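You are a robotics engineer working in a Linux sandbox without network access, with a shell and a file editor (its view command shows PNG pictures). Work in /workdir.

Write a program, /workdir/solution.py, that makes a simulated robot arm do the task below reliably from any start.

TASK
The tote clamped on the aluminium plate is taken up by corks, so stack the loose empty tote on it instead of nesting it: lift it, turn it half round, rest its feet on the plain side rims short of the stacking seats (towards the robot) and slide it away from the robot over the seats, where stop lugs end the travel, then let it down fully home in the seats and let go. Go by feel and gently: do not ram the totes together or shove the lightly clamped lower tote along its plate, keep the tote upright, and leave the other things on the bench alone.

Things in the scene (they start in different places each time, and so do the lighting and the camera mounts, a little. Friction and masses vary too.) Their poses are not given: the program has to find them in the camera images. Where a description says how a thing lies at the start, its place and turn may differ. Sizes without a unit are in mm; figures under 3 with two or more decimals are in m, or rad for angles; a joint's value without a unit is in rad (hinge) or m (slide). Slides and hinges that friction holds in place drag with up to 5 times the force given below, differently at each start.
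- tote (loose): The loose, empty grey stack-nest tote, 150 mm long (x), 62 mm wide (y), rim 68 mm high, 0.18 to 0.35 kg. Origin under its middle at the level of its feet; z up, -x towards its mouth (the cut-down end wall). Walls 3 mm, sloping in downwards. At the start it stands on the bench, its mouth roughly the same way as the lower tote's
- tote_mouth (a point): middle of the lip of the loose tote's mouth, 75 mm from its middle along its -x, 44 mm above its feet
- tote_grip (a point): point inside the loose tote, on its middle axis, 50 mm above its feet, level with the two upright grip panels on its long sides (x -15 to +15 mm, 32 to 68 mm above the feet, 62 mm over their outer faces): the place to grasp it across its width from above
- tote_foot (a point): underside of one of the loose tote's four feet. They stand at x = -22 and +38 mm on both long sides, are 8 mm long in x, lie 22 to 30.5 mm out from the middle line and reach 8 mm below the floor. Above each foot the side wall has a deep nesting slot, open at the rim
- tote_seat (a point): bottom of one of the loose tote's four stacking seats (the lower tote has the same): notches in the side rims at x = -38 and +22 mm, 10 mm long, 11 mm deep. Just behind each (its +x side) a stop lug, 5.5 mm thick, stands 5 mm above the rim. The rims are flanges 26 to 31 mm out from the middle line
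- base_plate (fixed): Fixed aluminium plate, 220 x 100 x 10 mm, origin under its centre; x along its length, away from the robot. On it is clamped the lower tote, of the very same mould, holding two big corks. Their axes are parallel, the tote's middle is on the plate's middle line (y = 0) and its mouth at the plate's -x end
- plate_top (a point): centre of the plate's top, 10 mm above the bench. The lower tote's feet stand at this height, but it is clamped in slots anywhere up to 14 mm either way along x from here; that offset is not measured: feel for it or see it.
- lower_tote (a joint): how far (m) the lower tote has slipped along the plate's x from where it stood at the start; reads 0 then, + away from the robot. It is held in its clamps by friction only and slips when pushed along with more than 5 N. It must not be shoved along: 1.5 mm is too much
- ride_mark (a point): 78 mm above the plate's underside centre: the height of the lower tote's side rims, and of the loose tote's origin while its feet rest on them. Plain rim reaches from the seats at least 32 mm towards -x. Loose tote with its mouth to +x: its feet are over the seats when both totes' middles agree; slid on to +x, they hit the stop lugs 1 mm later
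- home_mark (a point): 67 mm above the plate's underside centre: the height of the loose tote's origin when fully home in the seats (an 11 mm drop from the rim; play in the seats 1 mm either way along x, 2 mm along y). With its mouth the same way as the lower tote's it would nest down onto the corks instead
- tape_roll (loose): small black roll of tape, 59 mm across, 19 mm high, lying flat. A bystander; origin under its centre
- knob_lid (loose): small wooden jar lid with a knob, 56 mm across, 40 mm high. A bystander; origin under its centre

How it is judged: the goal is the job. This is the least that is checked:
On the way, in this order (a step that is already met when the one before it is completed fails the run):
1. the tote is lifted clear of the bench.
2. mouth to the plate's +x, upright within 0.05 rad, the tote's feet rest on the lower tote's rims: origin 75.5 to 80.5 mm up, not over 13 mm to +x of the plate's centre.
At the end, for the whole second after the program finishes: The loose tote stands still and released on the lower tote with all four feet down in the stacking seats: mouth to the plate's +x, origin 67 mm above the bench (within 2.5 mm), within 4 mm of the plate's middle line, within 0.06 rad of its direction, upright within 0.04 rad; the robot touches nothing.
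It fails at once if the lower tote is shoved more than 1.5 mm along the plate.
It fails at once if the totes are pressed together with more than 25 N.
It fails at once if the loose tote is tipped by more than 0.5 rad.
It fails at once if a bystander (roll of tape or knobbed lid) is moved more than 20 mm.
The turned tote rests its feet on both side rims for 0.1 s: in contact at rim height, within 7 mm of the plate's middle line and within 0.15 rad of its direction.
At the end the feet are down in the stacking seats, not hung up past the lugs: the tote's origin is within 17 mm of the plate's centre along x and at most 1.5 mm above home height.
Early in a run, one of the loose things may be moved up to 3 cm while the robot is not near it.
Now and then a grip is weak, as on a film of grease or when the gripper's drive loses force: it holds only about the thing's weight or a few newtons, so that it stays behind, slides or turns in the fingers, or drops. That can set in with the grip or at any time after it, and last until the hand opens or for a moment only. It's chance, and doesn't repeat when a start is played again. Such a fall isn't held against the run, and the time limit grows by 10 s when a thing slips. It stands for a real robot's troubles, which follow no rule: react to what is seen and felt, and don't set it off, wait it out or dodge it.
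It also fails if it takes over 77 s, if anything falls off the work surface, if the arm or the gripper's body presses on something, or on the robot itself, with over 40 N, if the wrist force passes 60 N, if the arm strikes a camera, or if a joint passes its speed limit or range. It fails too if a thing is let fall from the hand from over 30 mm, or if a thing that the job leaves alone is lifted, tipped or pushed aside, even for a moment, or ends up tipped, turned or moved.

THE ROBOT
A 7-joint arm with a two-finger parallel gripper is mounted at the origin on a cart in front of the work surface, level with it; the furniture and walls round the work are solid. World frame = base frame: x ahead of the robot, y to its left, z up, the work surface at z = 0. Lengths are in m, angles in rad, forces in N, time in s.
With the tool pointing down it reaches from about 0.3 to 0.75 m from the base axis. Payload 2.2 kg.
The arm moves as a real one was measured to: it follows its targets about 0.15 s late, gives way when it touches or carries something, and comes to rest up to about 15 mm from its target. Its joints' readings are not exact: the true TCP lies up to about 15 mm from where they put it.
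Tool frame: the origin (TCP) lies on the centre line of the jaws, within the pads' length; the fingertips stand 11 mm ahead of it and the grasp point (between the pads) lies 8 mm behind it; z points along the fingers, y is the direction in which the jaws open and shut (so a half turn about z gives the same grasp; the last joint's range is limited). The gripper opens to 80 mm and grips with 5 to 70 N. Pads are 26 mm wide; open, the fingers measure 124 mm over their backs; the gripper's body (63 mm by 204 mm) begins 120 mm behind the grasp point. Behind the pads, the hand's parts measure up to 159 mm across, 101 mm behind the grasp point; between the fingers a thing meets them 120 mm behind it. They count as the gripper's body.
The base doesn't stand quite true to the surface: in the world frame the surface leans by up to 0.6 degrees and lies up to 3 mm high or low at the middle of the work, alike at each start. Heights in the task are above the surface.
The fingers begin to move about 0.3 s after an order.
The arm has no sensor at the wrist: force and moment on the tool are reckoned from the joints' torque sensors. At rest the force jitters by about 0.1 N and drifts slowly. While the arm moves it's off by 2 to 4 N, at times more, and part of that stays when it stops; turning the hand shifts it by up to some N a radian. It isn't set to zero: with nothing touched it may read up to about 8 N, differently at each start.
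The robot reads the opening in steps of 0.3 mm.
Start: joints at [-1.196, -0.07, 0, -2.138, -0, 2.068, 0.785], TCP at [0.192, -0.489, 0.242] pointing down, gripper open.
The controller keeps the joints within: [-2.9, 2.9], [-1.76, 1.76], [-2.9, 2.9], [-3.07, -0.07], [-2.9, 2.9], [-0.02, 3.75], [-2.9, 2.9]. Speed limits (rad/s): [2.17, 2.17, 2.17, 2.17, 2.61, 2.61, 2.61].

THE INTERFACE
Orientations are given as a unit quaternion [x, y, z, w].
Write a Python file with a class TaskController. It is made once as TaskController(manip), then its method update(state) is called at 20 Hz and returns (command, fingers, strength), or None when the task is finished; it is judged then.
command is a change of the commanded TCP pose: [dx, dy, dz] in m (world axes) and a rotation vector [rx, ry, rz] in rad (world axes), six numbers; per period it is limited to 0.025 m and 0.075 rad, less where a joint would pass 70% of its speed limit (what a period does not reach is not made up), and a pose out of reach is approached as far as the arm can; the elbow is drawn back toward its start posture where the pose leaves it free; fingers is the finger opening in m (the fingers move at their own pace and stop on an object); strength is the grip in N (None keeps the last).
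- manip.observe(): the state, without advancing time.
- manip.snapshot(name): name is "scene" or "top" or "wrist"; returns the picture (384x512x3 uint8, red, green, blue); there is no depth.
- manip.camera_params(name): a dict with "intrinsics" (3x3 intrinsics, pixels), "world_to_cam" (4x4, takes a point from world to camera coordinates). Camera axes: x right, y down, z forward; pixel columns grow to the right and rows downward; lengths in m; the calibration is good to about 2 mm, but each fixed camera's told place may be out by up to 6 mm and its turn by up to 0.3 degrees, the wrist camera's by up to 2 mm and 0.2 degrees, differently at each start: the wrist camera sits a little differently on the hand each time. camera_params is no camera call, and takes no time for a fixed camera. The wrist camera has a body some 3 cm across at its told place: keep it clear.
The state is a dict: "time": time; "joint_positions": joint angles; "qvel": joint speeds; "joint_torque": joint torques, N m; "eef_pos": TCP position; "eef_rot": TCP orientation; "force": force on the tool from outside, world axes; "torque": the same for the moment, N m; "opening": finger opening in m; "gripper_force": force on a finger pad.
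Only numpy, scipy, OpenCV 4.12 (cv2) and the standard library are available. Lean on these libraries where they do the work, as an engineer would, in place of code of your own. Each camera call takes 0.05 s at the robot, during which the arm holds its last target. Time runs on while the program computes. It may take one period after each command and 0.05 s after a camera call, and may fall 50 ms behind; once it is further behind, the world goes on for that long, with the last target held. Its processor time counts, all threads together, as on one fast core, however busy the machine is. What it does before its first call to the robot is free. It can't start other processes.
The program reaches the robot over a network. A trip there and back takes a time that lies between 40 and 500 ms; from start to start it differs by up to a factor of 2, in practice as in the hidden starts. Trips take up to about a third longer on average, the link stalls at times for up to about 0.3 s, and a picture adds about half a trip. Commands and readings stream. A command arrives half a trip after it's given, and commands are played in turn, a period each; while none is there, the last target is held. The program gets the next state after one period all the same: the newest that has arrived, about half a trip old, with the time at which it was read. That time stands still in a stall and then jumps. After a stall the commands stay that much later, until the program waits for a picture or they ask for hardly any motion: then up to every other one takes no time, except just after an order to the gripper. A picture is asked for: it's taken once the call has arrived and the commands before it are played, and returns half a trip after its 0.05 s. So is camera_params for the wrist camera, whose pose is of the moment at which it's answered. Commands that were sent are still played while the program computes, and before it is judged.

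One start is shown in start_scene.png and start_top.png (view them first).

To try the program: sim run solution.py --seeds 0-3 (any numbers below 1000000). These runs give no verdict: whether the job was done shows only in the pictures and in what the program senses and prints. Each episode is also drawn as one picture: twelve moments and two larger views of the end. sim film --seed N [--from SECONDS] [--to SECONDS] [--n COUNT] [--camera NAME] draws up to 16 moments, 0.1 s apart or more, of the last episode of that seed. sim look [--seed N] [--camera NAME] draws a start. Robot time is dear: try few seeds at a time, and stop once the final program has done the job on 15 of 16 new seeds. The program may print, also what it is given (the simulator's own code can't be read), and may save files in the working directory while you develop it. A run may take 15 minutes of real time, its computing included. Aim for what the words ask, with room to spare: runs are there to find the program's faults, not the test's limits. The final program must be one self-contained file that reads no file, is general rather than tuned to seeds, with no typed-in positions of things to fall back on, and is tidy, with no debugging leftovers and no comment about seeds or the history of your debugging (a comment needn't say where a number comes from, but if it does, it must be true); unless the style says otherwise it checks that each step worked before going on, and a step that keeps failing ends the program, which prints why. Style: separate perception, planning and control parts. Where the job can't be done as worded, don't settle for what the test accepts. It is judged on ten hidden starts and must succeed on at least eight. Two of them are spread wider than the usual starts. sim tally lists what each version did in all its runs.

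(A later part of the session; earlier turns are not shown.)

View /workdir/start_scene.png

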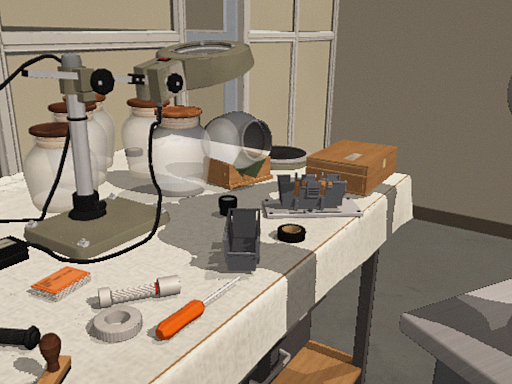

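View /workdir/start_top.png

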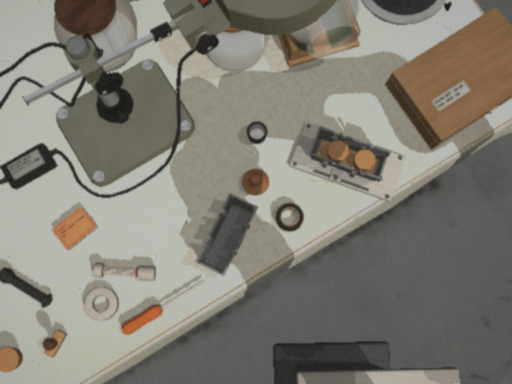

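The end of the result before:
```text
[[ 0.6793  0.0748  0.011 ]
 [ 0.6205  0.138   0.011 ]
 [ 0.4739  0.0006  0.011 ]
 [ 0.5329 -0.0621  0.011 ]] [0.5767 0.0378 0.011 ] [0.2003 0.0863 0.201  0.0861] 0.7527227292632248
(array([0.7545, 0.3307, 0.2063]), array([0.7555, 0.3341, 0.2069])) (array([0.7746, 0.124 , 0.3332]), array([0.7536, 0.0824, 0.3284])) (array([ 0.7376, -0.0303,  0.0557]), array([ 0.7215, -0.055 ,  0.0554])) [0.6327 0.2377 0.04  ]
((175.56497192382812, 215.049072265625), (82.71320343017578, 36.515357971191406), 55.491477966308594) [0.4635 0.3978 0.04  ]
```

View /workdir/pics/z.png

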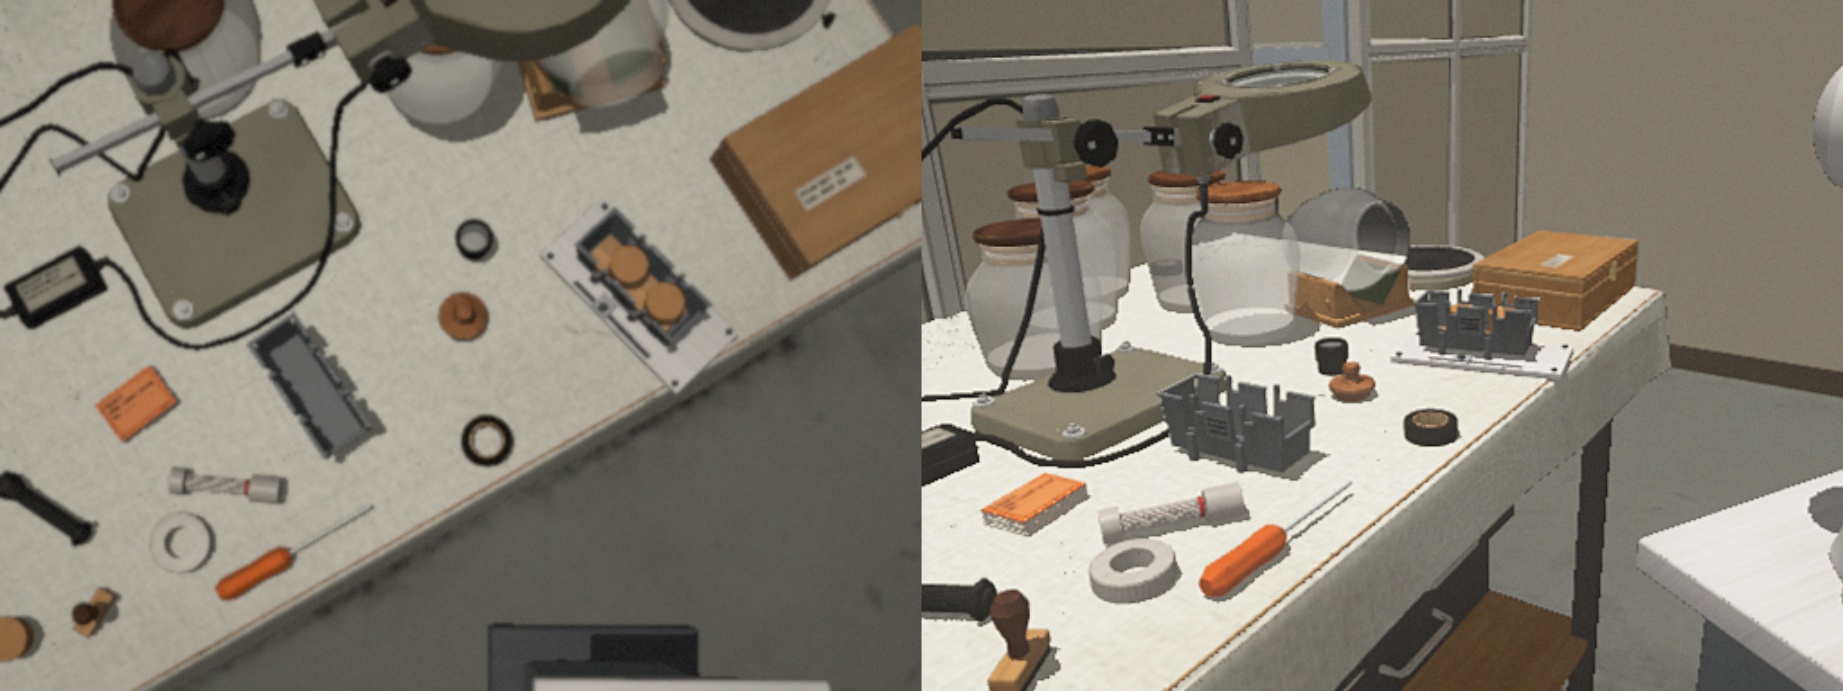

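```bash
cd /workdir; cat > dev/explore.py <<'E'
import numpy as np, cv2, pickle
from scipy.spatial.transform import Rotation as R
def down(psi,tilt=0): return R.from_euler('z',psi)*R.from_euler('y',tilt)*R.from_euler('x',np.pi)
class TaskController:
    def __init__(s, m): s.m=m; s.g=None; s.log=[]; s.pics=[]; s.f=.08; s.tilt=0
    def update(s, st):
        s.st=st
        if s.g is None:
            s.p=st['eef_pos'].copy(); s.r=R.from_quat(st['eef_rot']); s.psi=-1.196; s.g=s.run()
        s.log.append((st,s.p.copy(),s.r.as_quat()))
        c=next(s.g,None)
        if c is None: pickle.dump((s.log,s.pics),open('/workdir/data/ex.pkl','wb')); return None
        return c,s.f,30
    def go(s,p,psi,T,tilt=0):
        p0,a0,t0=s.p.copy(),s.psi,s.tilt;n=int(T*20)
        for i in range(1,n+1):
            u=i/n;u=u**3*(10-15*u+6*u*u)
            q=p0+u*(np.array(p)-p0);r=down(a0+u*(psi-a0),t0+u*(tilt-t0))
            c=np.r_[q-s.p,(r*s.r.inv()).as_rotvec()];s.p,s.r=q,r
            yield c
        s.psi=psi;s.tilt=tilt
    def wait(s,T):
        for i in range(int(T*20)): yield np.zeros(6)
    def snap(s,ex=()):
        yield from s.wait(.5)
        d={n:(s.m.snapshot(n),s.m.camera_params(n)) for n in ('wrist',)+ex};st=s.m.observe();d['st']=st;s.pics.append(d)
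        T=np.eye(4);T[:3,:3]=R.from_quat(st['eef_rot']).as_matrix();T[:3,3]=st['eef_pos']
        X=np.linalg.inv(d['wrist'][1]['world_to_cam']@T)
        print(len(s.pics)-1,round(st['time'],2),'err',(st['eef_pos']-s.p)*1e3,(R.from_quat(st['eef_rot'])*s.r.inv()).as_rotvec()*1e3,'X',X[:3,3]*1e3,R.from_matrix(X[:3,:3]).as_rotvec()*1e3,'F',st['force'],'q',st['joint_positions'],st['opening'],st['gripper_force'])
    def run(s):
        np.set_printoptions(precision=2, suppress=True,linewidth=200)
        P=np.array([.5767,.0378,0]);tp=.753;T=np.array([.4635,.3978,0]);tt=.6
        L=lambda o,a,v:o+R.from_euler('z',a).apply(v)
        yield from s.go(L(P,tp,[-.03,0,.2]),tp,3); yield from s.snap(('top','scene'))
        yield from s.go(L(P,tp,[-.03,0,.125]),tp,1); yield from s.snap()
        yield from s.go(L(P,tp,[-.07,0,.125]),tp,1); yield from s.snap()
        yield from s.go(L(P,tp,[0,0.02,.125]),tp+1.57,2,.4); yield from s.snap()
        yield from s.go(L(T,tt,[0,0.02,.125]),tt+1.57,2,.5); yield from s.snap()
        yield from s.go(L(T,tt,[0,0.075,.06]),tt+1.57,1.5,.75); yield from s.snap()
        yield from s.go(L(T,tt,[0,0.06,.125]),tt+1.57,1,.4)
        yield from s.go(L(T,tt,[0,-.05,.115]),tt+1.57,1.2); yield from s.snap()
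        yield from s.go(L(T,tt,[0,0,.125]),tt+3.14,2,.4); yield from s.snap()
        yield from s.go(L(T,tt,[0.05,0,.115]),tt+3.14,1); yield from s.snap()
        yield from s.go(L(T,tt,[0,0,.115]),tt+3.14,1); yield from s.snap(('top','scene'))
        for v in ([.01,0,.115],[0,0,.115],[0,.01,.115],[0,0,.115],[0,0,.125],[0,0,.115]):
            yield from s.go(L(T,tt,v),tt+3.14,1.5); yield from s.wait(.5)
        yield from s.go(L(T,tt,[0,0,.15]),4.3,1); yield from s.snap()
        yield from s.go(L(T,tt,[0,0,.15]),4.7,1.5); yield from s.snap()
E
sim run dev/explore.py --seeds 0; python3 -c "
import cv2,numpy as np,pickle
l,p=pickle.load(open('data/ex.pkl','rb'))
I=[d['wrist'][0][...,::-1] for d in p]
cv2.imwrite('pics/m.png',np.vstack([np.hstack(I[i:i+3]) for i in (0,3,6,9)]))"; python3 -c "import matplotlib"
```

View /workdir/pics/m.png

```text
seed 0: ran (48.88 s)
  peaks (forces smoothed over 0.04 s; joint_speed as a share of its limit): {'wrist_N': 1.87, 'joint_speed': 0.64}
  printed:
    0 4.85 err [-1.26  1.04 -0.62] [  8.28  -9.77 -19.13] X [  75.95   -6.36 -173.4 ] [-201.99 -200.89 1559.95] F [-4.8  -4.24 -4.2 ] q [-0.26  0.05  0.29 -2.11 -0.01  2.17  0.09] 0.08002500000000001 0.0
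    1 7.03 err [-3.31  0.84 -0.77] [ 9.07 17.18 -8.78] X [  75.91   -6.31 -173.4 ] [-202.   -200.88 1559.97] F [-5.17 -3.32 -4.21] q [-0.14  0.17  0.17 -2.16 -0.03  2.31  0.09] 0.08002500000000001 0.0
    2 9.22 err [ 0.24 -2.36 -3.38] [ -8.23  22.36 -11.46] X [  75.91   -6.31 -173.4 ] [-202.   -200.88 1559.98] F [-5.19 -4.11 -2.99] q [-0.11  0.11  0.09 -2.25 -0.03  2.34  0.04] 0.08002500000000001 0.0
    3 12.44 err [ 0.51 -0.23 -5.19] [  4.86  17.2  -30.22] X [  75.91   -6.31 -173.4 ] [-202.01 -200.88 1559.97] F [ 0.43 -8.43 -3.18] q [ 0.11  0.12  0.08 -2.32 -0.63  2.53 -0.81] 0.08002500000000001 0.0
    4 15.64 err [ 2.27 -0.77 -0.94] [ 16.26 -13.47   4.27] X [  75.92   -6.31 -173.41] [-202.01 -200.86 1559.95] F [ 0.17 -9.39 -2.16] q [ 0.84  0.44  0.1  -1.8  -0.57  2.01 -0.14] 0.08002500000000001 0.0
    5 18.34 err [ 1.63 -0.49 -0.76] [20.47  0.57 12.38] X [  75.91   -6.31 -173.4 ] [-202.   -200.88 1559.97] F [-0.69 -8.85 -1.86] q [ 1.18  0.73 -0.11 -1.56 -0.59  1.86 -0.01] 0.08002500000000001 0.0
    6 21.72 err [ 2.83 -3.13 -3.44] [-27.     6.55 -12.  ] X [  75.91   -6.31 -173.4 ] [-202.01 -200.88 1559.97] F [ 0.68 -8.27 -3.65] q [ 0.71  0.34 -0.09 -1.95  0.01  2.26 -0.76] 0.08002500000000001 0.0
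    7 25.1 err [ 2.47 -1.6  -6.06] [-18.43  13.69 -16.54] X [  75.91   -6.31 -173.4 ] [-202.01 -200.88 1559.98] F [ 6.59 -4.15 -3.14] q [ 0.64  0.16  0.06 -2.36 -0.23  2.89 -2.03] 0.08002500000000001 0.0
    8 27.48 err [ 2.57 -2.66 -0.6 ] [ -0.24 -21.2  -14.83] X [  75.91   -6.31 -173.4 ] [-202.   -200.88 1559.98] F [ 5.03 -4.29 -4.49] q [ 0.64  0.45  0.06 -1.77 -0.05  2.24 -2.21] 0.08002500000000001 0.0
    9 30.61 err [ 1.98 -2.46 -3.78] [-24.67  11.98 -13.58] X [  75.92   -6.29 -173.4 ] [-202.01 -200.87 1559.94] F [ 6.62 -2.11 -4.15] q [ 0.66  0.35  0.05 -1.93 -0.04  2.25 -2.21] 0.08002500000000001 0.0
    10 44.74 err [ 3.61  1.92 -4.47] [  3.48 -12.38 -20.04] X [  75.91   -6.31 -173.4 ] [-202.   -200.88 1559.97] F [ 4.9  -0.73 -4.95] q [ 0.67  0.29  0.04 -1.94 -0.02  2.23 -2.77] 0.08002500000000001 0.0
    11 47.47 err [-1.38  0.73 -1.98] [  6.63  -7.15 -45.36] X [  75.91   -6.31 -173.4 ] [-202.   -200.88 1559.97] F [ 3.34  0.8  -4.32] q [-0.15  0.44  0.94 -1.94 -0.43  2.17 -2.88] 0.08002500000000001 0.0
seed 0 drawn, picture: /workdir/pics/film_2_0.png
1 run
Traceback (most recent call last):
  File "<string>", line 1, in <module>
    import matplotlib
ModuleNotFoundError: No module named 'matplotlib'
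```

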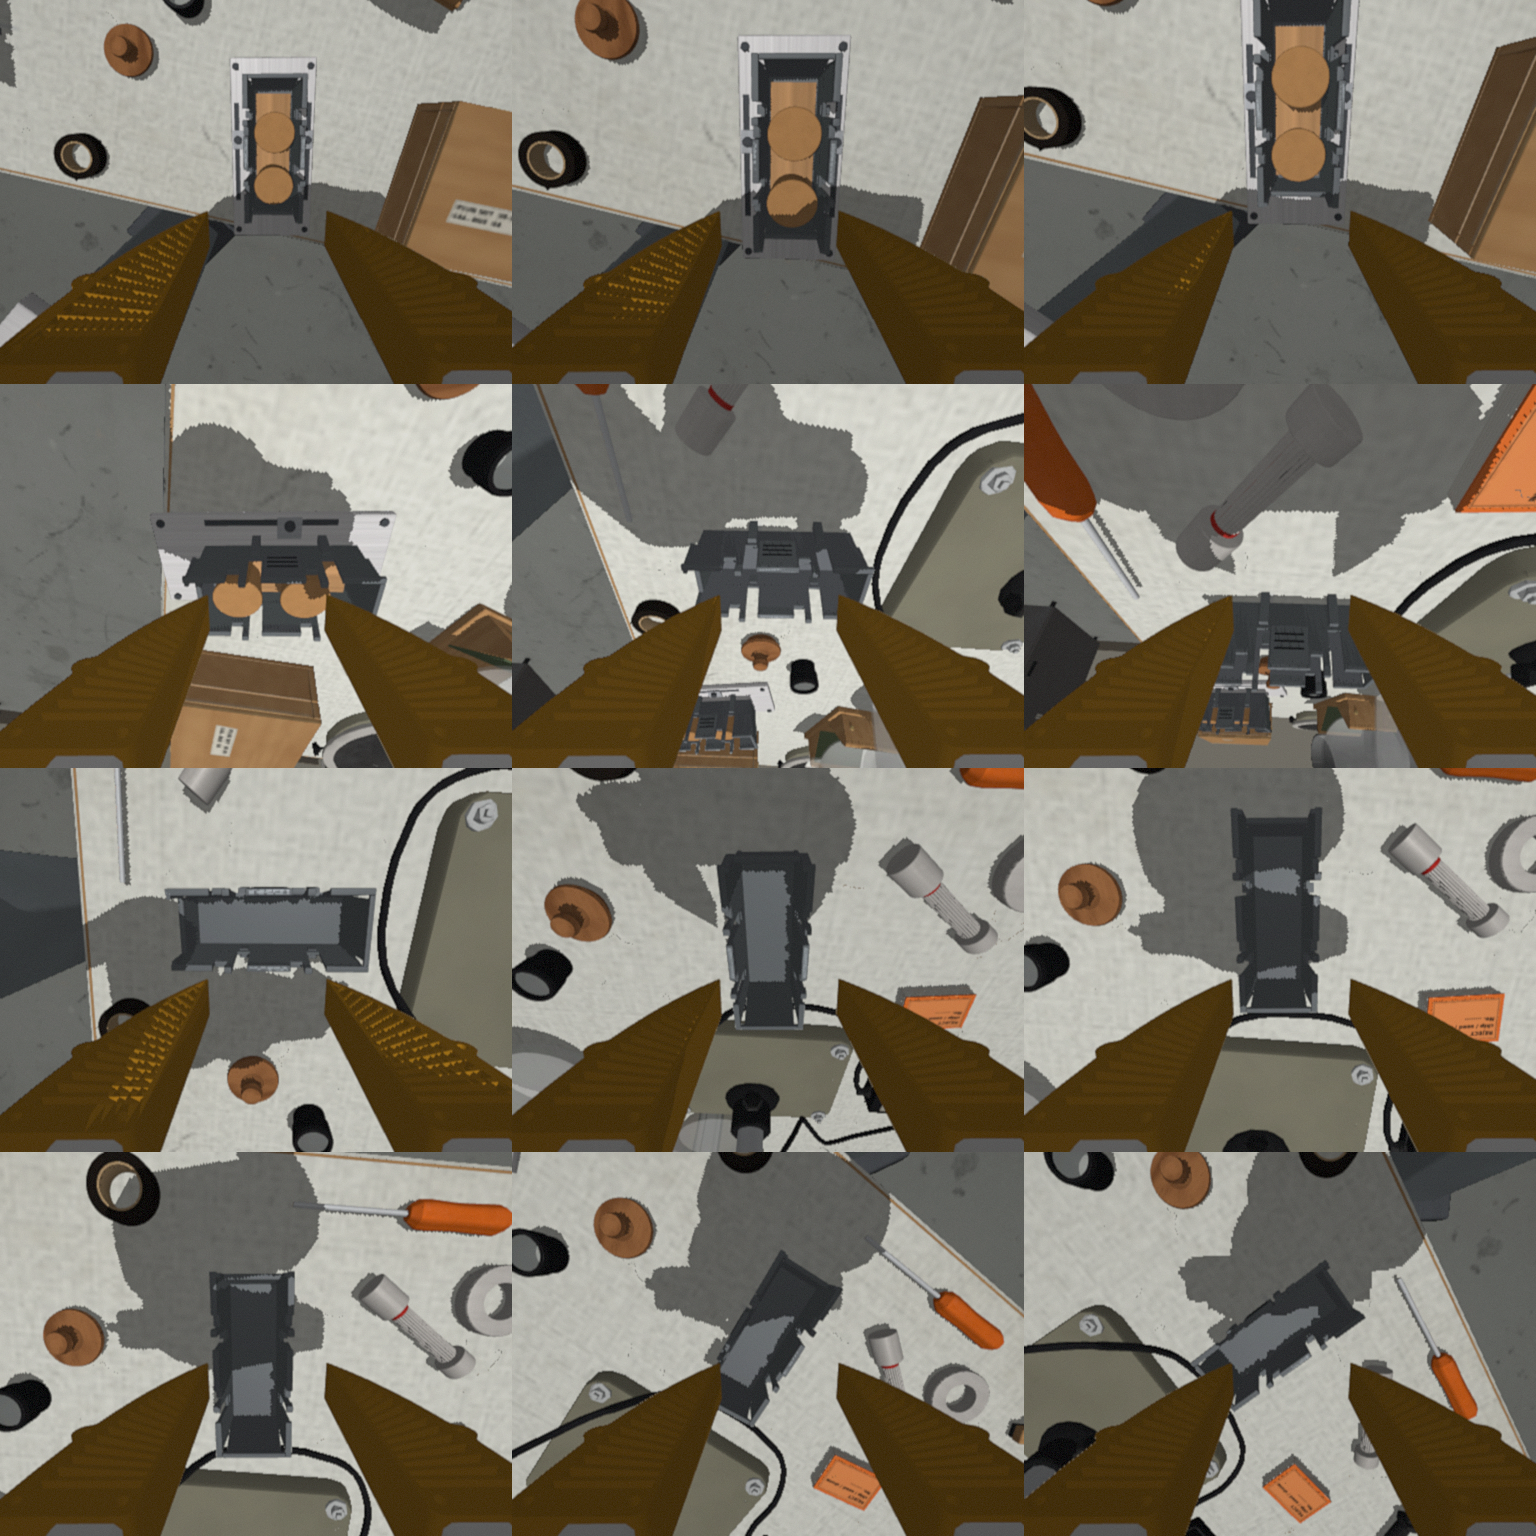

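```bash
cd /workdir; python3 -c "
import cv2,numpy as np,pickle
from scipy.spatial.transform import Rotation as R
np.set_printoptions(precision=1, suppress=True,linewidth=200)
l,p=pickle.load(open('data/ex.pkl','rb'))
I=[(255*(d['wrist'][0][...,::-1]/255)**.6).astype('u1') for d in p]
f=lambda i,x,y:cv2.resize(I[i][y:y+140,x:x+250],None,fx=4,fy=4,interpolation=cv2.INTER_CUBIC)[::-1,::-1]
g=lambda i,x,y:cv2.resize(np.rot90(I[i][y:y+250,x:x+140]).copy(),None,fx=4,fy=4,interpolation=cv2.INTER_CUBIC)
cv2.imwrite('pics/m.png',np.vstack([np.hstack([f(3,150,122),f(4,140,120)]),np.hstack([f(5,150,190),f(6,145,95)]),np.hstack([g(2,205,0),g(1,212,25)])]))
for st,c,r in l[::3]:
  if 30.5<st['time']<43: print(round(st['time'],2),(c-[.4635,.3978,.115])*1e3,(st['eef_pos']-[.4635,.3978,.115])*1e3,(R.from_quat(st['eef_rot'])*R.from_quat(r).inv()).as_rotvec()*1e3,st['force'])
"
```

View /workdir/pics/m.png

```text
30.62 [0. 0. 0.] [ 2.  -2.5 -3.8] [-24.7  12.  -13.6] [ 6.6 -2.  -4. ]
30.77 [0.2 0.1 0. ] [ 2.  -2.5 -3.8] [-24.7  12.  -13.6] [ 6.6 -2.2 -4.2]
30.95 [0.7 0.5 0. ] [ 2.  -2.5 -3.8] [-24.7  12.  -13.6] [ 6.6 -2.1 -4.1]
31.11 [1.7 1.2 0. ] [ 2.  -2.5 -3.8] [-24.7  12.  -13.8] [ 6.7 -2.1 -4.2]
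31.25 [3.1 2.1 0. ] [ 2.  -2.5 -3.8] [-24.6  11.9 -13.8] [ 6.8 -2.1 -4.3]
31.41 [4.6 3.2 0. ] [ 2.3 -2.4 -3.7] [-24.2  11.3 -13.9] [ 6.7 -2.1 -4.1]
31.54 [6.1 4.2 0. ] [ 2.6 -2.3 -3.7] [-23.6  10.6 -13.9] [ 6.5 -2.2 -4. ]
31.68 [7.2 5.  0. ] [ 3.1 -2.2 -3.6] [-22.7   9.5 -14. ] [ 6.4 -2.3 -4.1]
31.82 [8.  5.4 0. ] [ 3.6 -2.1 -3.3] [-22.    8.5 -14.1] [ 6.3 -2.4 -4. ]
31.99 [8.2 5.6 0. ] [ 4.8 -1.4 -2.1] [-20.2   6.3 -14.1] [ 6.6 -2.6 -4.2]
32.15 [8.3 5.6 0. ] [ 5.5 -0.9 -1.3] [-19.1   5.  -14.2] [ 6.5 -2.7 -4. ]
32.31 [8.3 5.6 0. ] [ 5.7 -0.8 -1.2] [-18.9   4.8 -14.2] [ 6.5 -2.7 -4.3]
32.44 [8.3 5.6 0. ] [ 6.  -0.7 -0.9] [-18.4   4.2 -14.2] [ 6.3 -2.6 -4.2]
32.6 [8.3 5.6 0. ] [ 6.2 -0.5 -0.7] [-18.1   3.9 -14.2] [ 6.2 -2.7 -4.2]
32.77 [8.2 5.6 0. ] [ 6.2 -0.5 -0.7] [-18.1   3.9 -14.2] [ 6.4 -2.8 -4.3]
32.9 [7.8 5.3 0. ] [ 6.2 -0.5 -0.7] [-18.1   3.9 -14.2] [ 6.1 -2.7 -4.2]
33.07 [6.9 4.7 0. ] [ 6.2 -0.5 -0.7] [-18.2   3.9 -14.2] [ 6.2 -2.7 -4.2]
33.21 [5.6 3.9 0. ] [ 6.2 -0.5 -0.7] [-18.1   3.9 -14.2] [ 6.3 -2.7 -4.1]
33.37 [4.1 2.8 0. ] [ 6.1 -0.5 -0.7] [-18.2   4.  -14.2] [ 6.3 -2.8 -4.1]
33.5 [2.6 1.8 0. ] [ 6.  -0.4 -0.7] [-18.1   4.  -14.2] [ 6.4 -2.7 -4. ]
33.64 [1.3 0.9 0. ] [ 5.9 -0.2 -0.7] [-18.1   4.  -14.1] [ 6.4 -2.7 -4.3]
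33.82 [0.5 0.3 0. ] [ 5.4 -0.3 -1.2] [-18.7   4.8 -13.9] [ 6.5 -2.6 -3.9]
33.94 [0.1 0.  0. ] [ 4.4 -0.9 -2.1] [-20.1   6.4 -13.7] [ 6.4 -2.9 -3.7]
34.08 [0. 0. 0.] [ 3.6 -1.4 -3. ] [-21.5   8.  -13.5] [ 6.3 -2.8 -3.6]
34.25 [0. 0. 0.] [ 2.9 -1.8 -3.7] [-22.6   9.2 -13.4] [ 6.4 -2.9 -3.5]
34.38 [0. 0. 0.] [ 2.6 -2.  -3.9] [-23.    9.7 -13.5] [ 6.7 -3.  -3.5]
34.51 [0. 0. 0.] [ 2.5 -2.  -3.9] [-23.1   9.7 -13.6] [ 6.7 -3.1 -3.5]
34.7 [-0.  0.  0.] [ 2.5 -2.1 -3.9] [-23.    9.6 -13.8] [ 6.7 -2.8 -3.4]
34.83 [-0.2  0.3  0. ] [ 2.5 -2.1 -3.9] [-23.    9.6 -13.8] [ 6.7 -2.9 -3.3]
35.01 [-0.7  1.   0. ] [ 2.5 -2.1 -3.9] [-23.1   9.6 -13.8] [ 6.8 -3.  -3.4]
35.17 [-1.5  2.2  0. ] [ 2.5 -2.  -3.9] [-23.1   9.7 -13.8] [ 6.6 -2.9 -3.5]
35.32 [-2.5  3.6  0. ] [ 2.2 -1.7 -3.9] [-23.    9.7 -13.4] [ 6.6 -3.  -3.5]
35.47 [-3.5  5.1  0. ] [ 1.6 -1.  -3.9] [-22.8   9.9 -12.1] [ 6.5 -3.5 -3.6]
35.59 [-4.5  6.5  0. ] [ 0.8 -0.1 -3.9] [-22.6  10.1 -10.4] [ 6.4 -3.9 -3.6]
35.74 [-5.2  7.5  0. ] [-0.4  1.3 -3.9] [-22.3  10.3  -7.9] [ 6.3 -3.8 -3.8]
35.92 [-5.5  8.1  0. ] [-1.8  2.9 -3.9] [-22.1  10.5  -4.9] [ 5.8 -4.1 -3.3]
36.05 [-5.6  8.3  0. ] [-2.7  4.  -3.9] [-21.9  10.6  -2.9] [ 6.1 -4.1 -2.9]
36.21 [-5.6  8.3  0. ] [-3.5  4.9 -3.9] [-21.7  10.8  -1.2] [ 6.4 -3.9 -2.9]
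36.36 [-5.6  8.3  0. ] [-3.9  5.4 -3.9] [-21.6  10.8  -0.3] [ 6.3 -3.6 -3.2]
36.49 [-5.6  8.3  0. ] [-4.   5.5 -3.9] [-21.6  10.9  -0.2] [ 6.1 -3.8 -3.2]
36.64 [-5.6  8.3  0. ] [-4.   5.4 -3.9] [-21.5  10.9  -0.3] [ 6.3 -3.8 -3.2]
36.8 [-5.5  8.1  0. ] [-4.   5.4 -3.9] [-21.5  11.   -0.5] [ 6.1 -3.7 -3.1]
36.97 [-5.2  7.5  0. ] [-4.   5.4 -3.9] [-21.5  11.   -0.6] [ 6.1 -3.7 -3.1]
37.1 [-4.5  6.5  0. ] [-4.   5.4 -3.9] [-21.5  10.9  -0.7] [ 6.3 -3.7 -3. ]
37.24 [-3.5  5.1  0. ] [-3.8  5.2 -3.9] [-21.6  10.9  -1.1] [ 6.  -3.8 -3.1]
37.42 [-2.5  3.6  0. ] [-3.2  4.5 -3.9] [-22.   10.6  -2.5] [ 6.1 -3.8 -2.9]
37.55 [-1.5  2.2  0. ] [-2.4  3.6 -3.9] [-22.5  10.2  -4.2] [ 6.1 -3.8 -3. ]
37.69 [-0.7  1.   0. ] [-1.4  2.4 -3.9] [-23.1   9.7  -6.5] [ 5.5 -3.9 -3. ]
37.87 [-0.2  0.3  0. ] [-0.   0.8 -3.9] [-23.9   9.   -9.5] [ 5.5 -3.8 -2.8]
37.96 [-0.  0.  0.] [ 0.7  0.1 -3.9] [-24.3   8.6 -10.9] [ 5.6 -3.6 -3.1]
38.16 [0. 0. 0.] [ 1.7 -1.2 -3.8] [-24.9   8.  -13.1] [ 5.5 -3.8 -3.4]
38.32 [0. 0. 0.] [ 2.2 -1.7 -3.8] [-25.1   7.8 -13.4] [ 5.9 -3.7 -3.3]
38.41 [0. 0. 0.] [ 2.3 -1.8 -3.8] [-25.1   7.8 -13.4] [ 6.  -4.  -3.2]
38.6 [0. 0. 0.] [ 2.3 -1.8 -3.8] [-25.1   7.8 -13.3] [ 5.9 -3.8 -3.2]
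38.77 [0.  0.  0.1] [ 2.3 -1.8 -3.8] [-25.1   7.8 -13.3] [ 6.  -3.9 -3.2]
38.81 [0.  0.  0.6] [ 2.3 -1.8 -3.8] [-25.1   7.8 -13.3] [ 5.9 -3.8 -3.2]
39.07 [0.  0.  1.6] [ 2.3 -1.8 -3.8] [-25.1   7.8 -13.3] [ 6.  -3.8 -3.2]
39.22 [0.  0.  3.2] [ 2.3 -1.8 -3.7] [-25.    7.7 -13.3] [ 5.8 -3.7 -3.3]
39.34 [0. 0. 5.] [ 2.4 -1.7 -3.4] [-24.6   7.3 -13.3] [ 5.9 -3.7 -3.4]
39.51 [0.  0.  6.8] [ 2.7 -1.4 -2.2] [-23.4   5.8 -13.4] [ 5.9 -3.7 -3.6]
39.67 [0.  0.  8.4] [ 3.2 -1.  -0.5] [-21.6   3.8 -13.4] [ 5.8 -3.6 -3.3]
39.78 [0.  0.  9.4] [ 3.6 -0.7  0.9] [-20.1   2.  -13.4] [ 6.  -3.6 -3.3]
39.95 [0.  0.  9.9] [ 4.1 -0.2  2.9] [-18.   -0.5 -13.4] [ 6.1 -3.  -3.5]
40.11 [ 0.  0. 10.] [4.5 0.1 4.4] [-16.4  -2.4 -13.4] [ 6.  -3.2 -4. ]
40.27 [ 0.  0. 10.] [4.8 0.3 5.4] [-15.3  -3.6 -13.4] [ 6.  -3.3 -3.9]
40.4 [ 0.  0. 10.] [4.8 0.4 5.7] [-15.   -4.  -13.4] [ 6.1 -3.2 -3.9]
40.57 [ 0.  0. 10.] [4.9 0.4 5.8] [-14.9  -4.1 -13.4] [ 6.1 -3.1 -3.9]
40.71 [ 0.  0. 10.] [4.9 0.4 5.8] [-14.9  -4.1 -13.4] [ 5.9 -3.  -3.9]
40.87 [0.  0.  9.6] [4.9 0.4 5.8] [-14.9  -4.1 -13.4] [ 5.9 -2.8 -3.9]
40.96 [0.  0.  8.8] [4.9 0.4 5.8] [-14.9  -4.  -13.5] [ 6.1 -3.  -3.8]
41.16 [0.  0.  7.4] [4.8 0.4 5.7] [-15.   -4.  -13.4] [ 6.1 -3.1 -3.7]
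41.31 [0.  0.  5.6] [4.6 0.2 5.5] [-15.4  -3.5 -13.4] [ 6.3 -3.  -3.7]
41.47 [0.  0.  3.8] [ 4.  -0.3  4.8] [-16.4  -2.4 -13.4] [ 6.5 -2.7 -3.6]
41.61 [0.  0.  2.1] [ 3.3 -0.9  3.9] [-17.7  -0.8 -13.4] [ 6.5 -2.3 -3.6]
41.77 [0.  0.  0.9] [ 2.3 -1.8  2.7] [-19.6   1.2 -13.4] [ 6.1 -2.1 -3.6]
41.89 [0.  0.  0.2] [ 1.5 -2.4  1.9] [-20.9   2.7 -13.4] [ 6.3 -2.1 -3.6]
42.04 [0. 0. 0.] [ 0.8 -3.1  1. ] [-22.2   4.3 -13.3] [ 6.4 -2.5 -3.8]
42.22 [0. 0. 0.] [ 0.  -3.7  0.1] [-23.5   5.8 -13.3] [ 6.7 -2.5 -4. ]
42.36 [0. 0. 0.] [-0.3 -4.  -0.2] [-24.1   6.4 -13.3] [ 6.5 -2.9 -4. ]
42.47 [0. 0. 0.] [-0.4 -4.  -0.3] [-24.2   6.5 -13.3] [ 6.6 -2.7 -3.9]
42.65 [0. 0. 0.] [-0.3 -4.  -0.3] [-24.2   6.5 -14. ] [ 6.5 -2.8 -3.9]
42.79 [0. 0. 2.] [-0.3 -4.  -0.3] [-24.3   6.1 -45.7] [ 6.6 -2.8 -4. ]
42.95 [0.  0.  8.2] [-0.3 -4.  -0.3] [ -24.6    4.9 -144.9] [ 6.6 -2.7 -3.8]
```

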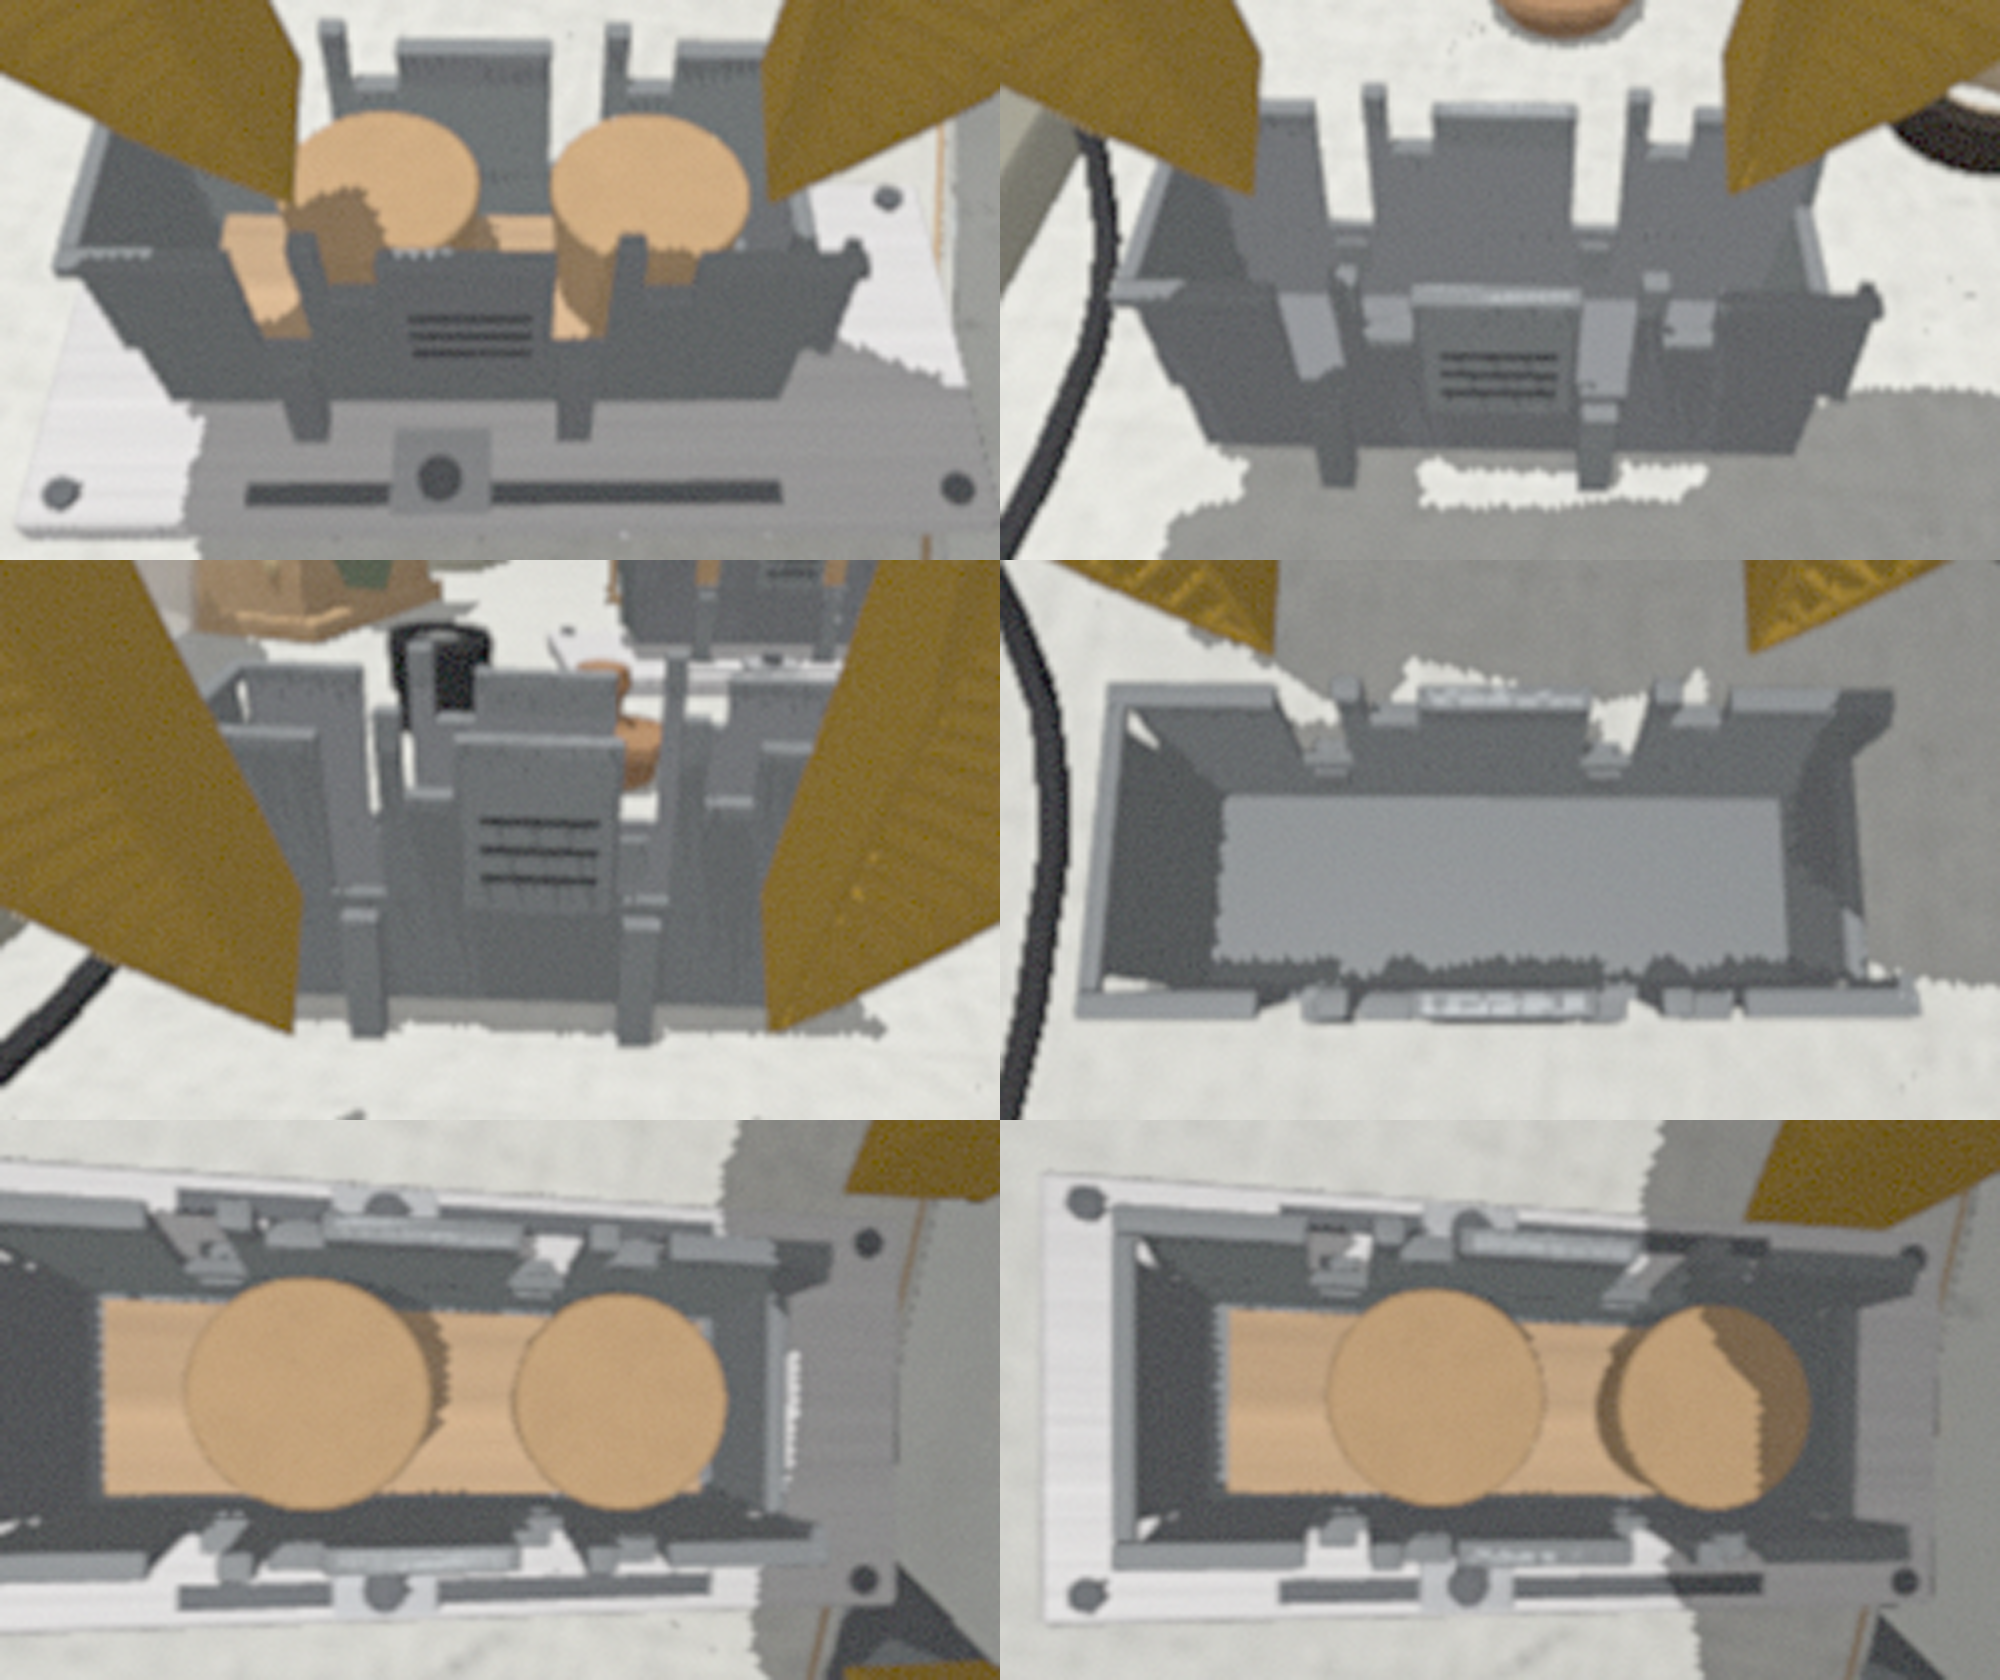

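```bash
cd /workdir; cat > dev/armfit.py <<'E'
import numpy as np,pickle
from scipy.spatial.transform import Rotation as R
from scipy.optimize import least_squares
np.set_printoptions(precision=3, suppress=True,linewidth=200)
h=np.pi/2
DH=[(0,.333,0),(0,0,-h),(0,.316,h),(.0825,0,h),(-.0825,.384,-h),(0,0,h),(.088,0,h)]
def fk(q,L):
    T=np.eye(4);Z=[];O=[]
    for (a,d,al),t in zip(DH,q):
        c,s,ca,sa=np.cos(t),np.sin(t),np.cos(al),np.sin(al)
        T=T@np.array([[c,-s,0,a],[s*ca,c*ca,-sa,-d*sa],[s*sa,c*sa,ca,d*ca],[0,0,0,1]]);Z.append(T[:3,2]);O.append(T[:3,3])
    p=T[:3,3]+L*T[:3,2];Z=np.array(Z)
    return p,T[:3,:3]@R.from_euler('z',-np.pi/4).as_matrix(),np.vstack([np.cross(Z,p-np.array(O)).T,Z.T])
if __name__=='__main__':
  l,_=pickle.load(open('data/ex.pkl','rb'))
  for i in (0,300,600):
    st=l[i][0];p,r,_=fk(st['joint_positions'],0);v=r.T@(st['eef_pos']-p);print(v*1e3,(R.from_matrix(r).inv()*R.from_quat(st['eef_rot'])).as_rotvec())
  L=v[2]
  t=np.array([a[0]['time'] for a in l]);Q=np.array([a[0]['joint_positions'] for a in l]);V=np.array([a[0]['qvel'] for a in l])
  Js=np.array([fk(q,L)[2] for q in Q]);n=np.searchsorted(t,42.5)
  br=[0]+[i for i in range(1,len(t)) if t[i]-t[i-1]>.5]+[len(t)]
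  tc=np.zeros(len(t))
  for a,b in zip(br,br[1:]): k=np.arange(b-a)*.05;tc[a:b]=k+np.median(t[a:b]-k)
  print(np.round(np.diff(t)[:60],2), V[660:680].std(0))
  for kn in (.01,.02,.03,.05):
    q=Q[0].copy();QD=[]
    for st,c,r in l:
        J=fk(q,L)[2];q=q+(np.eye(7)-np.linalg.pinv(J)@J)@(Q[0]-q)*kn
        for it in range(2):
            p,rr,J=fk(q,L);q=q+np.linalg.pinv(J)@np.r_[c-p,(R.from_quat(r)*R.from_matrix(rr).inv()).as_rotvec()]
        QD.append(q)
    QD=np.array(QD)
    Kq=np.array([40,30,50,25,35,25,10.]);Dq=np.array([4,6,5,5,3,2,1.])
    m=(abs(V)>.006)&(abs(V).max(1)<.15)[:,None];m[n:]=False
    def res(x):
        e=np.array([np.interp(t-x[0],tc,QD[:,j]) for j in range(7)]).T-Q
        w=np.einsum('nij,nj->ni',Js,e)*np.repeat(x[1:3],3)-np.einsum('nij,nj->ni',Js,V)*np.repeat(x[3:5],3)
        tau=np.einsum('nij,ni->nj',Js,w)+Kq*e-Dq*V*x[5]
        return ((tau-x[6:13]*np.sign(V)-x[13:20])/x[6:13])[m]
    s=least_squares(res,np.r_[.2,400,15,37,2,1,np.ones(7)*.6,np.zeros(7)],loss='soft_l1',f_scale=.2,x_scale='jac')
    print(kn,np.median(abs(s.fun)),s.x)
  M=np.array([np.r_[a[0]['force'],a[0]['torque']] for a in l]);i=np.searchsorted(t,30.7);print(M[i:n:8])
E
python3 dev/armfit.py
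```

```text
[  0.   -0.  301.3] [0. 0. 0.]
[  0.   -0.  301.3] [0. 0. 0.]
[  0.    0.  301.3] [-0.  0.  0.]
[0.   0.   0.02 0.05 0.08 0.04 0.05 0.03 0.05 0.05 0.04 0.05 0.07 0.06 0.05 0.03 0.05 0.07 0.05 0.05 0.02 0.05 0.03 0.05 0.08 0.05 0.06 0.05 0.03 0.05 0.03 0.07 0.05 0.02 0.05 0.08 0.02 0.05 0.05
 0.05 0.07 0.06 0.06 0.05 0.01 0.05 0.07 0.07 0.05 0.03 0.05 0.07 0.03 0.04 0.08 0.03 0.03 0.07 0.05 0.06] [0.001 0.001 0.    0.006 0.001 0.001 0.001]
0.01 0.045188779265866244 [   0.592 -140.763    7.039  -86.773   14.913  -25.718  615.338   11.681  803.707   55.622  461.492    4.532   65.386 -626.108    1.725  807.309   50.12  -451.29    -3.228   65.718]
0.02 0.048016961536743175 [   0.592 -148.527    7.867  -60.655   11.753  -22.449  817.764   10.585 1216.555   76.08   821.957    4.299   89.753 -826.035    0.714 1207.618   70.333 -792.235   -3.074   89.96 ]
0.03 0.032612523457441735 [        0.258       -94.072         1.465        -1.654        -8.708        -4.092      1059.741         3.136  41907946.967       202.646  31711916.941         3.646      4676.942     -1067.349
        -0.321  40541273.337       188.569 -30033736.038        -2.849      4658.6  ]
0.05 0.0326124897271554 [        0.252       -94.729         1.362        -0.554        -9.071        -4.225       995.734         3.221  46080641.725       213.497  38295797.673         3.572      4520.162     -1004.348
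        -0.361  44577887.529       198.465 -36269197.602        -2.734      4502.427]
[[ 6.706 -2.151 -4.191 -0.08  -1.232  0.325]
 [ 6.652 -1.999 -4.141 -0.099 -1.24   0.323]
 [ 6.496 -2.183 -4.02  -0.108 -1.206  0.312]
 [ 6.304 -2.429 -4.004 -0.162 -1.156  0.293]
 [ 6.363 -2.631 -4.06  -0.197 -1.147  0.283]
 [ 6.365 -2.798 -4.337 -0.22  -1.149  0.286]
 [ 6.281 -2.715 -4.209 -0.219 -1.146  0.274]
 [ 6.263 -2.729 -4.161 -0.198 -1.148  0.285]
 [ 6.381 -2.935 -3.692 -0.278 -1.192  0.299]
 [ 6.751 -2.823 -3.545 -0.254 -1.238  0.309]
 [ 6.751 -2.864 -3.412 -0.27  -1.245  0.318]
 [ 6.618 -2.881 -3.493 -0.262 -1.246  0.316]
 [ 6.558 -3.781 -3.55  -0.39  -1.224  0.293]
 [ 5.953 -4.03  -3.188 -0.461 -1.116  0.259]
 [ 6.297 -3.643 -3.18  -0.422 -1.171  0.275]
 [ 6.079 -3.685 -3.181 -0.417 -1.153  0.275]
 [ 6.149 -3.735 -2.978 -0.418 -1.162  0.273]
 [ 6.137 -3.767 -2.98  -0.425 -1.142  0.268]
 [ 5.377 -3.636 -2.797 -0.425 -1.039  0.24 ]
 [ 6.058 -3.911 -3.161 -0.428 -1.112  0.263]
 [ 5.964 -3.855 -3.199 -0.422 -1.105  0.265]
 [ 5.871 -3.66  -3.268 -0.407 -1.119  0.274]
 [ 6.043 -3.765 -3.445 -0.392 -1.138  0.273]
 [ 6.134 -3.034 -3.499 -0.298 -1.115  0.269]
 [ 5.984 -3.318 -3.939 -0.307 -1.092  0.261]
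 [ 6.062 -3.024 -3.927 -0.285 -1.085  0.262]
 [ 6.147 -3.118 -3.743 -0.276 -1.101  0.266]
 [ 6.221 -2.216 -3.534 -0.149 -1.141  0.287]
 [ 6.543 -2.4   -3.509 -0.174 -1.203  0.304]
 [ 6.481 -2.918 -3.993 -0.221 -1.193  0.305]]
```

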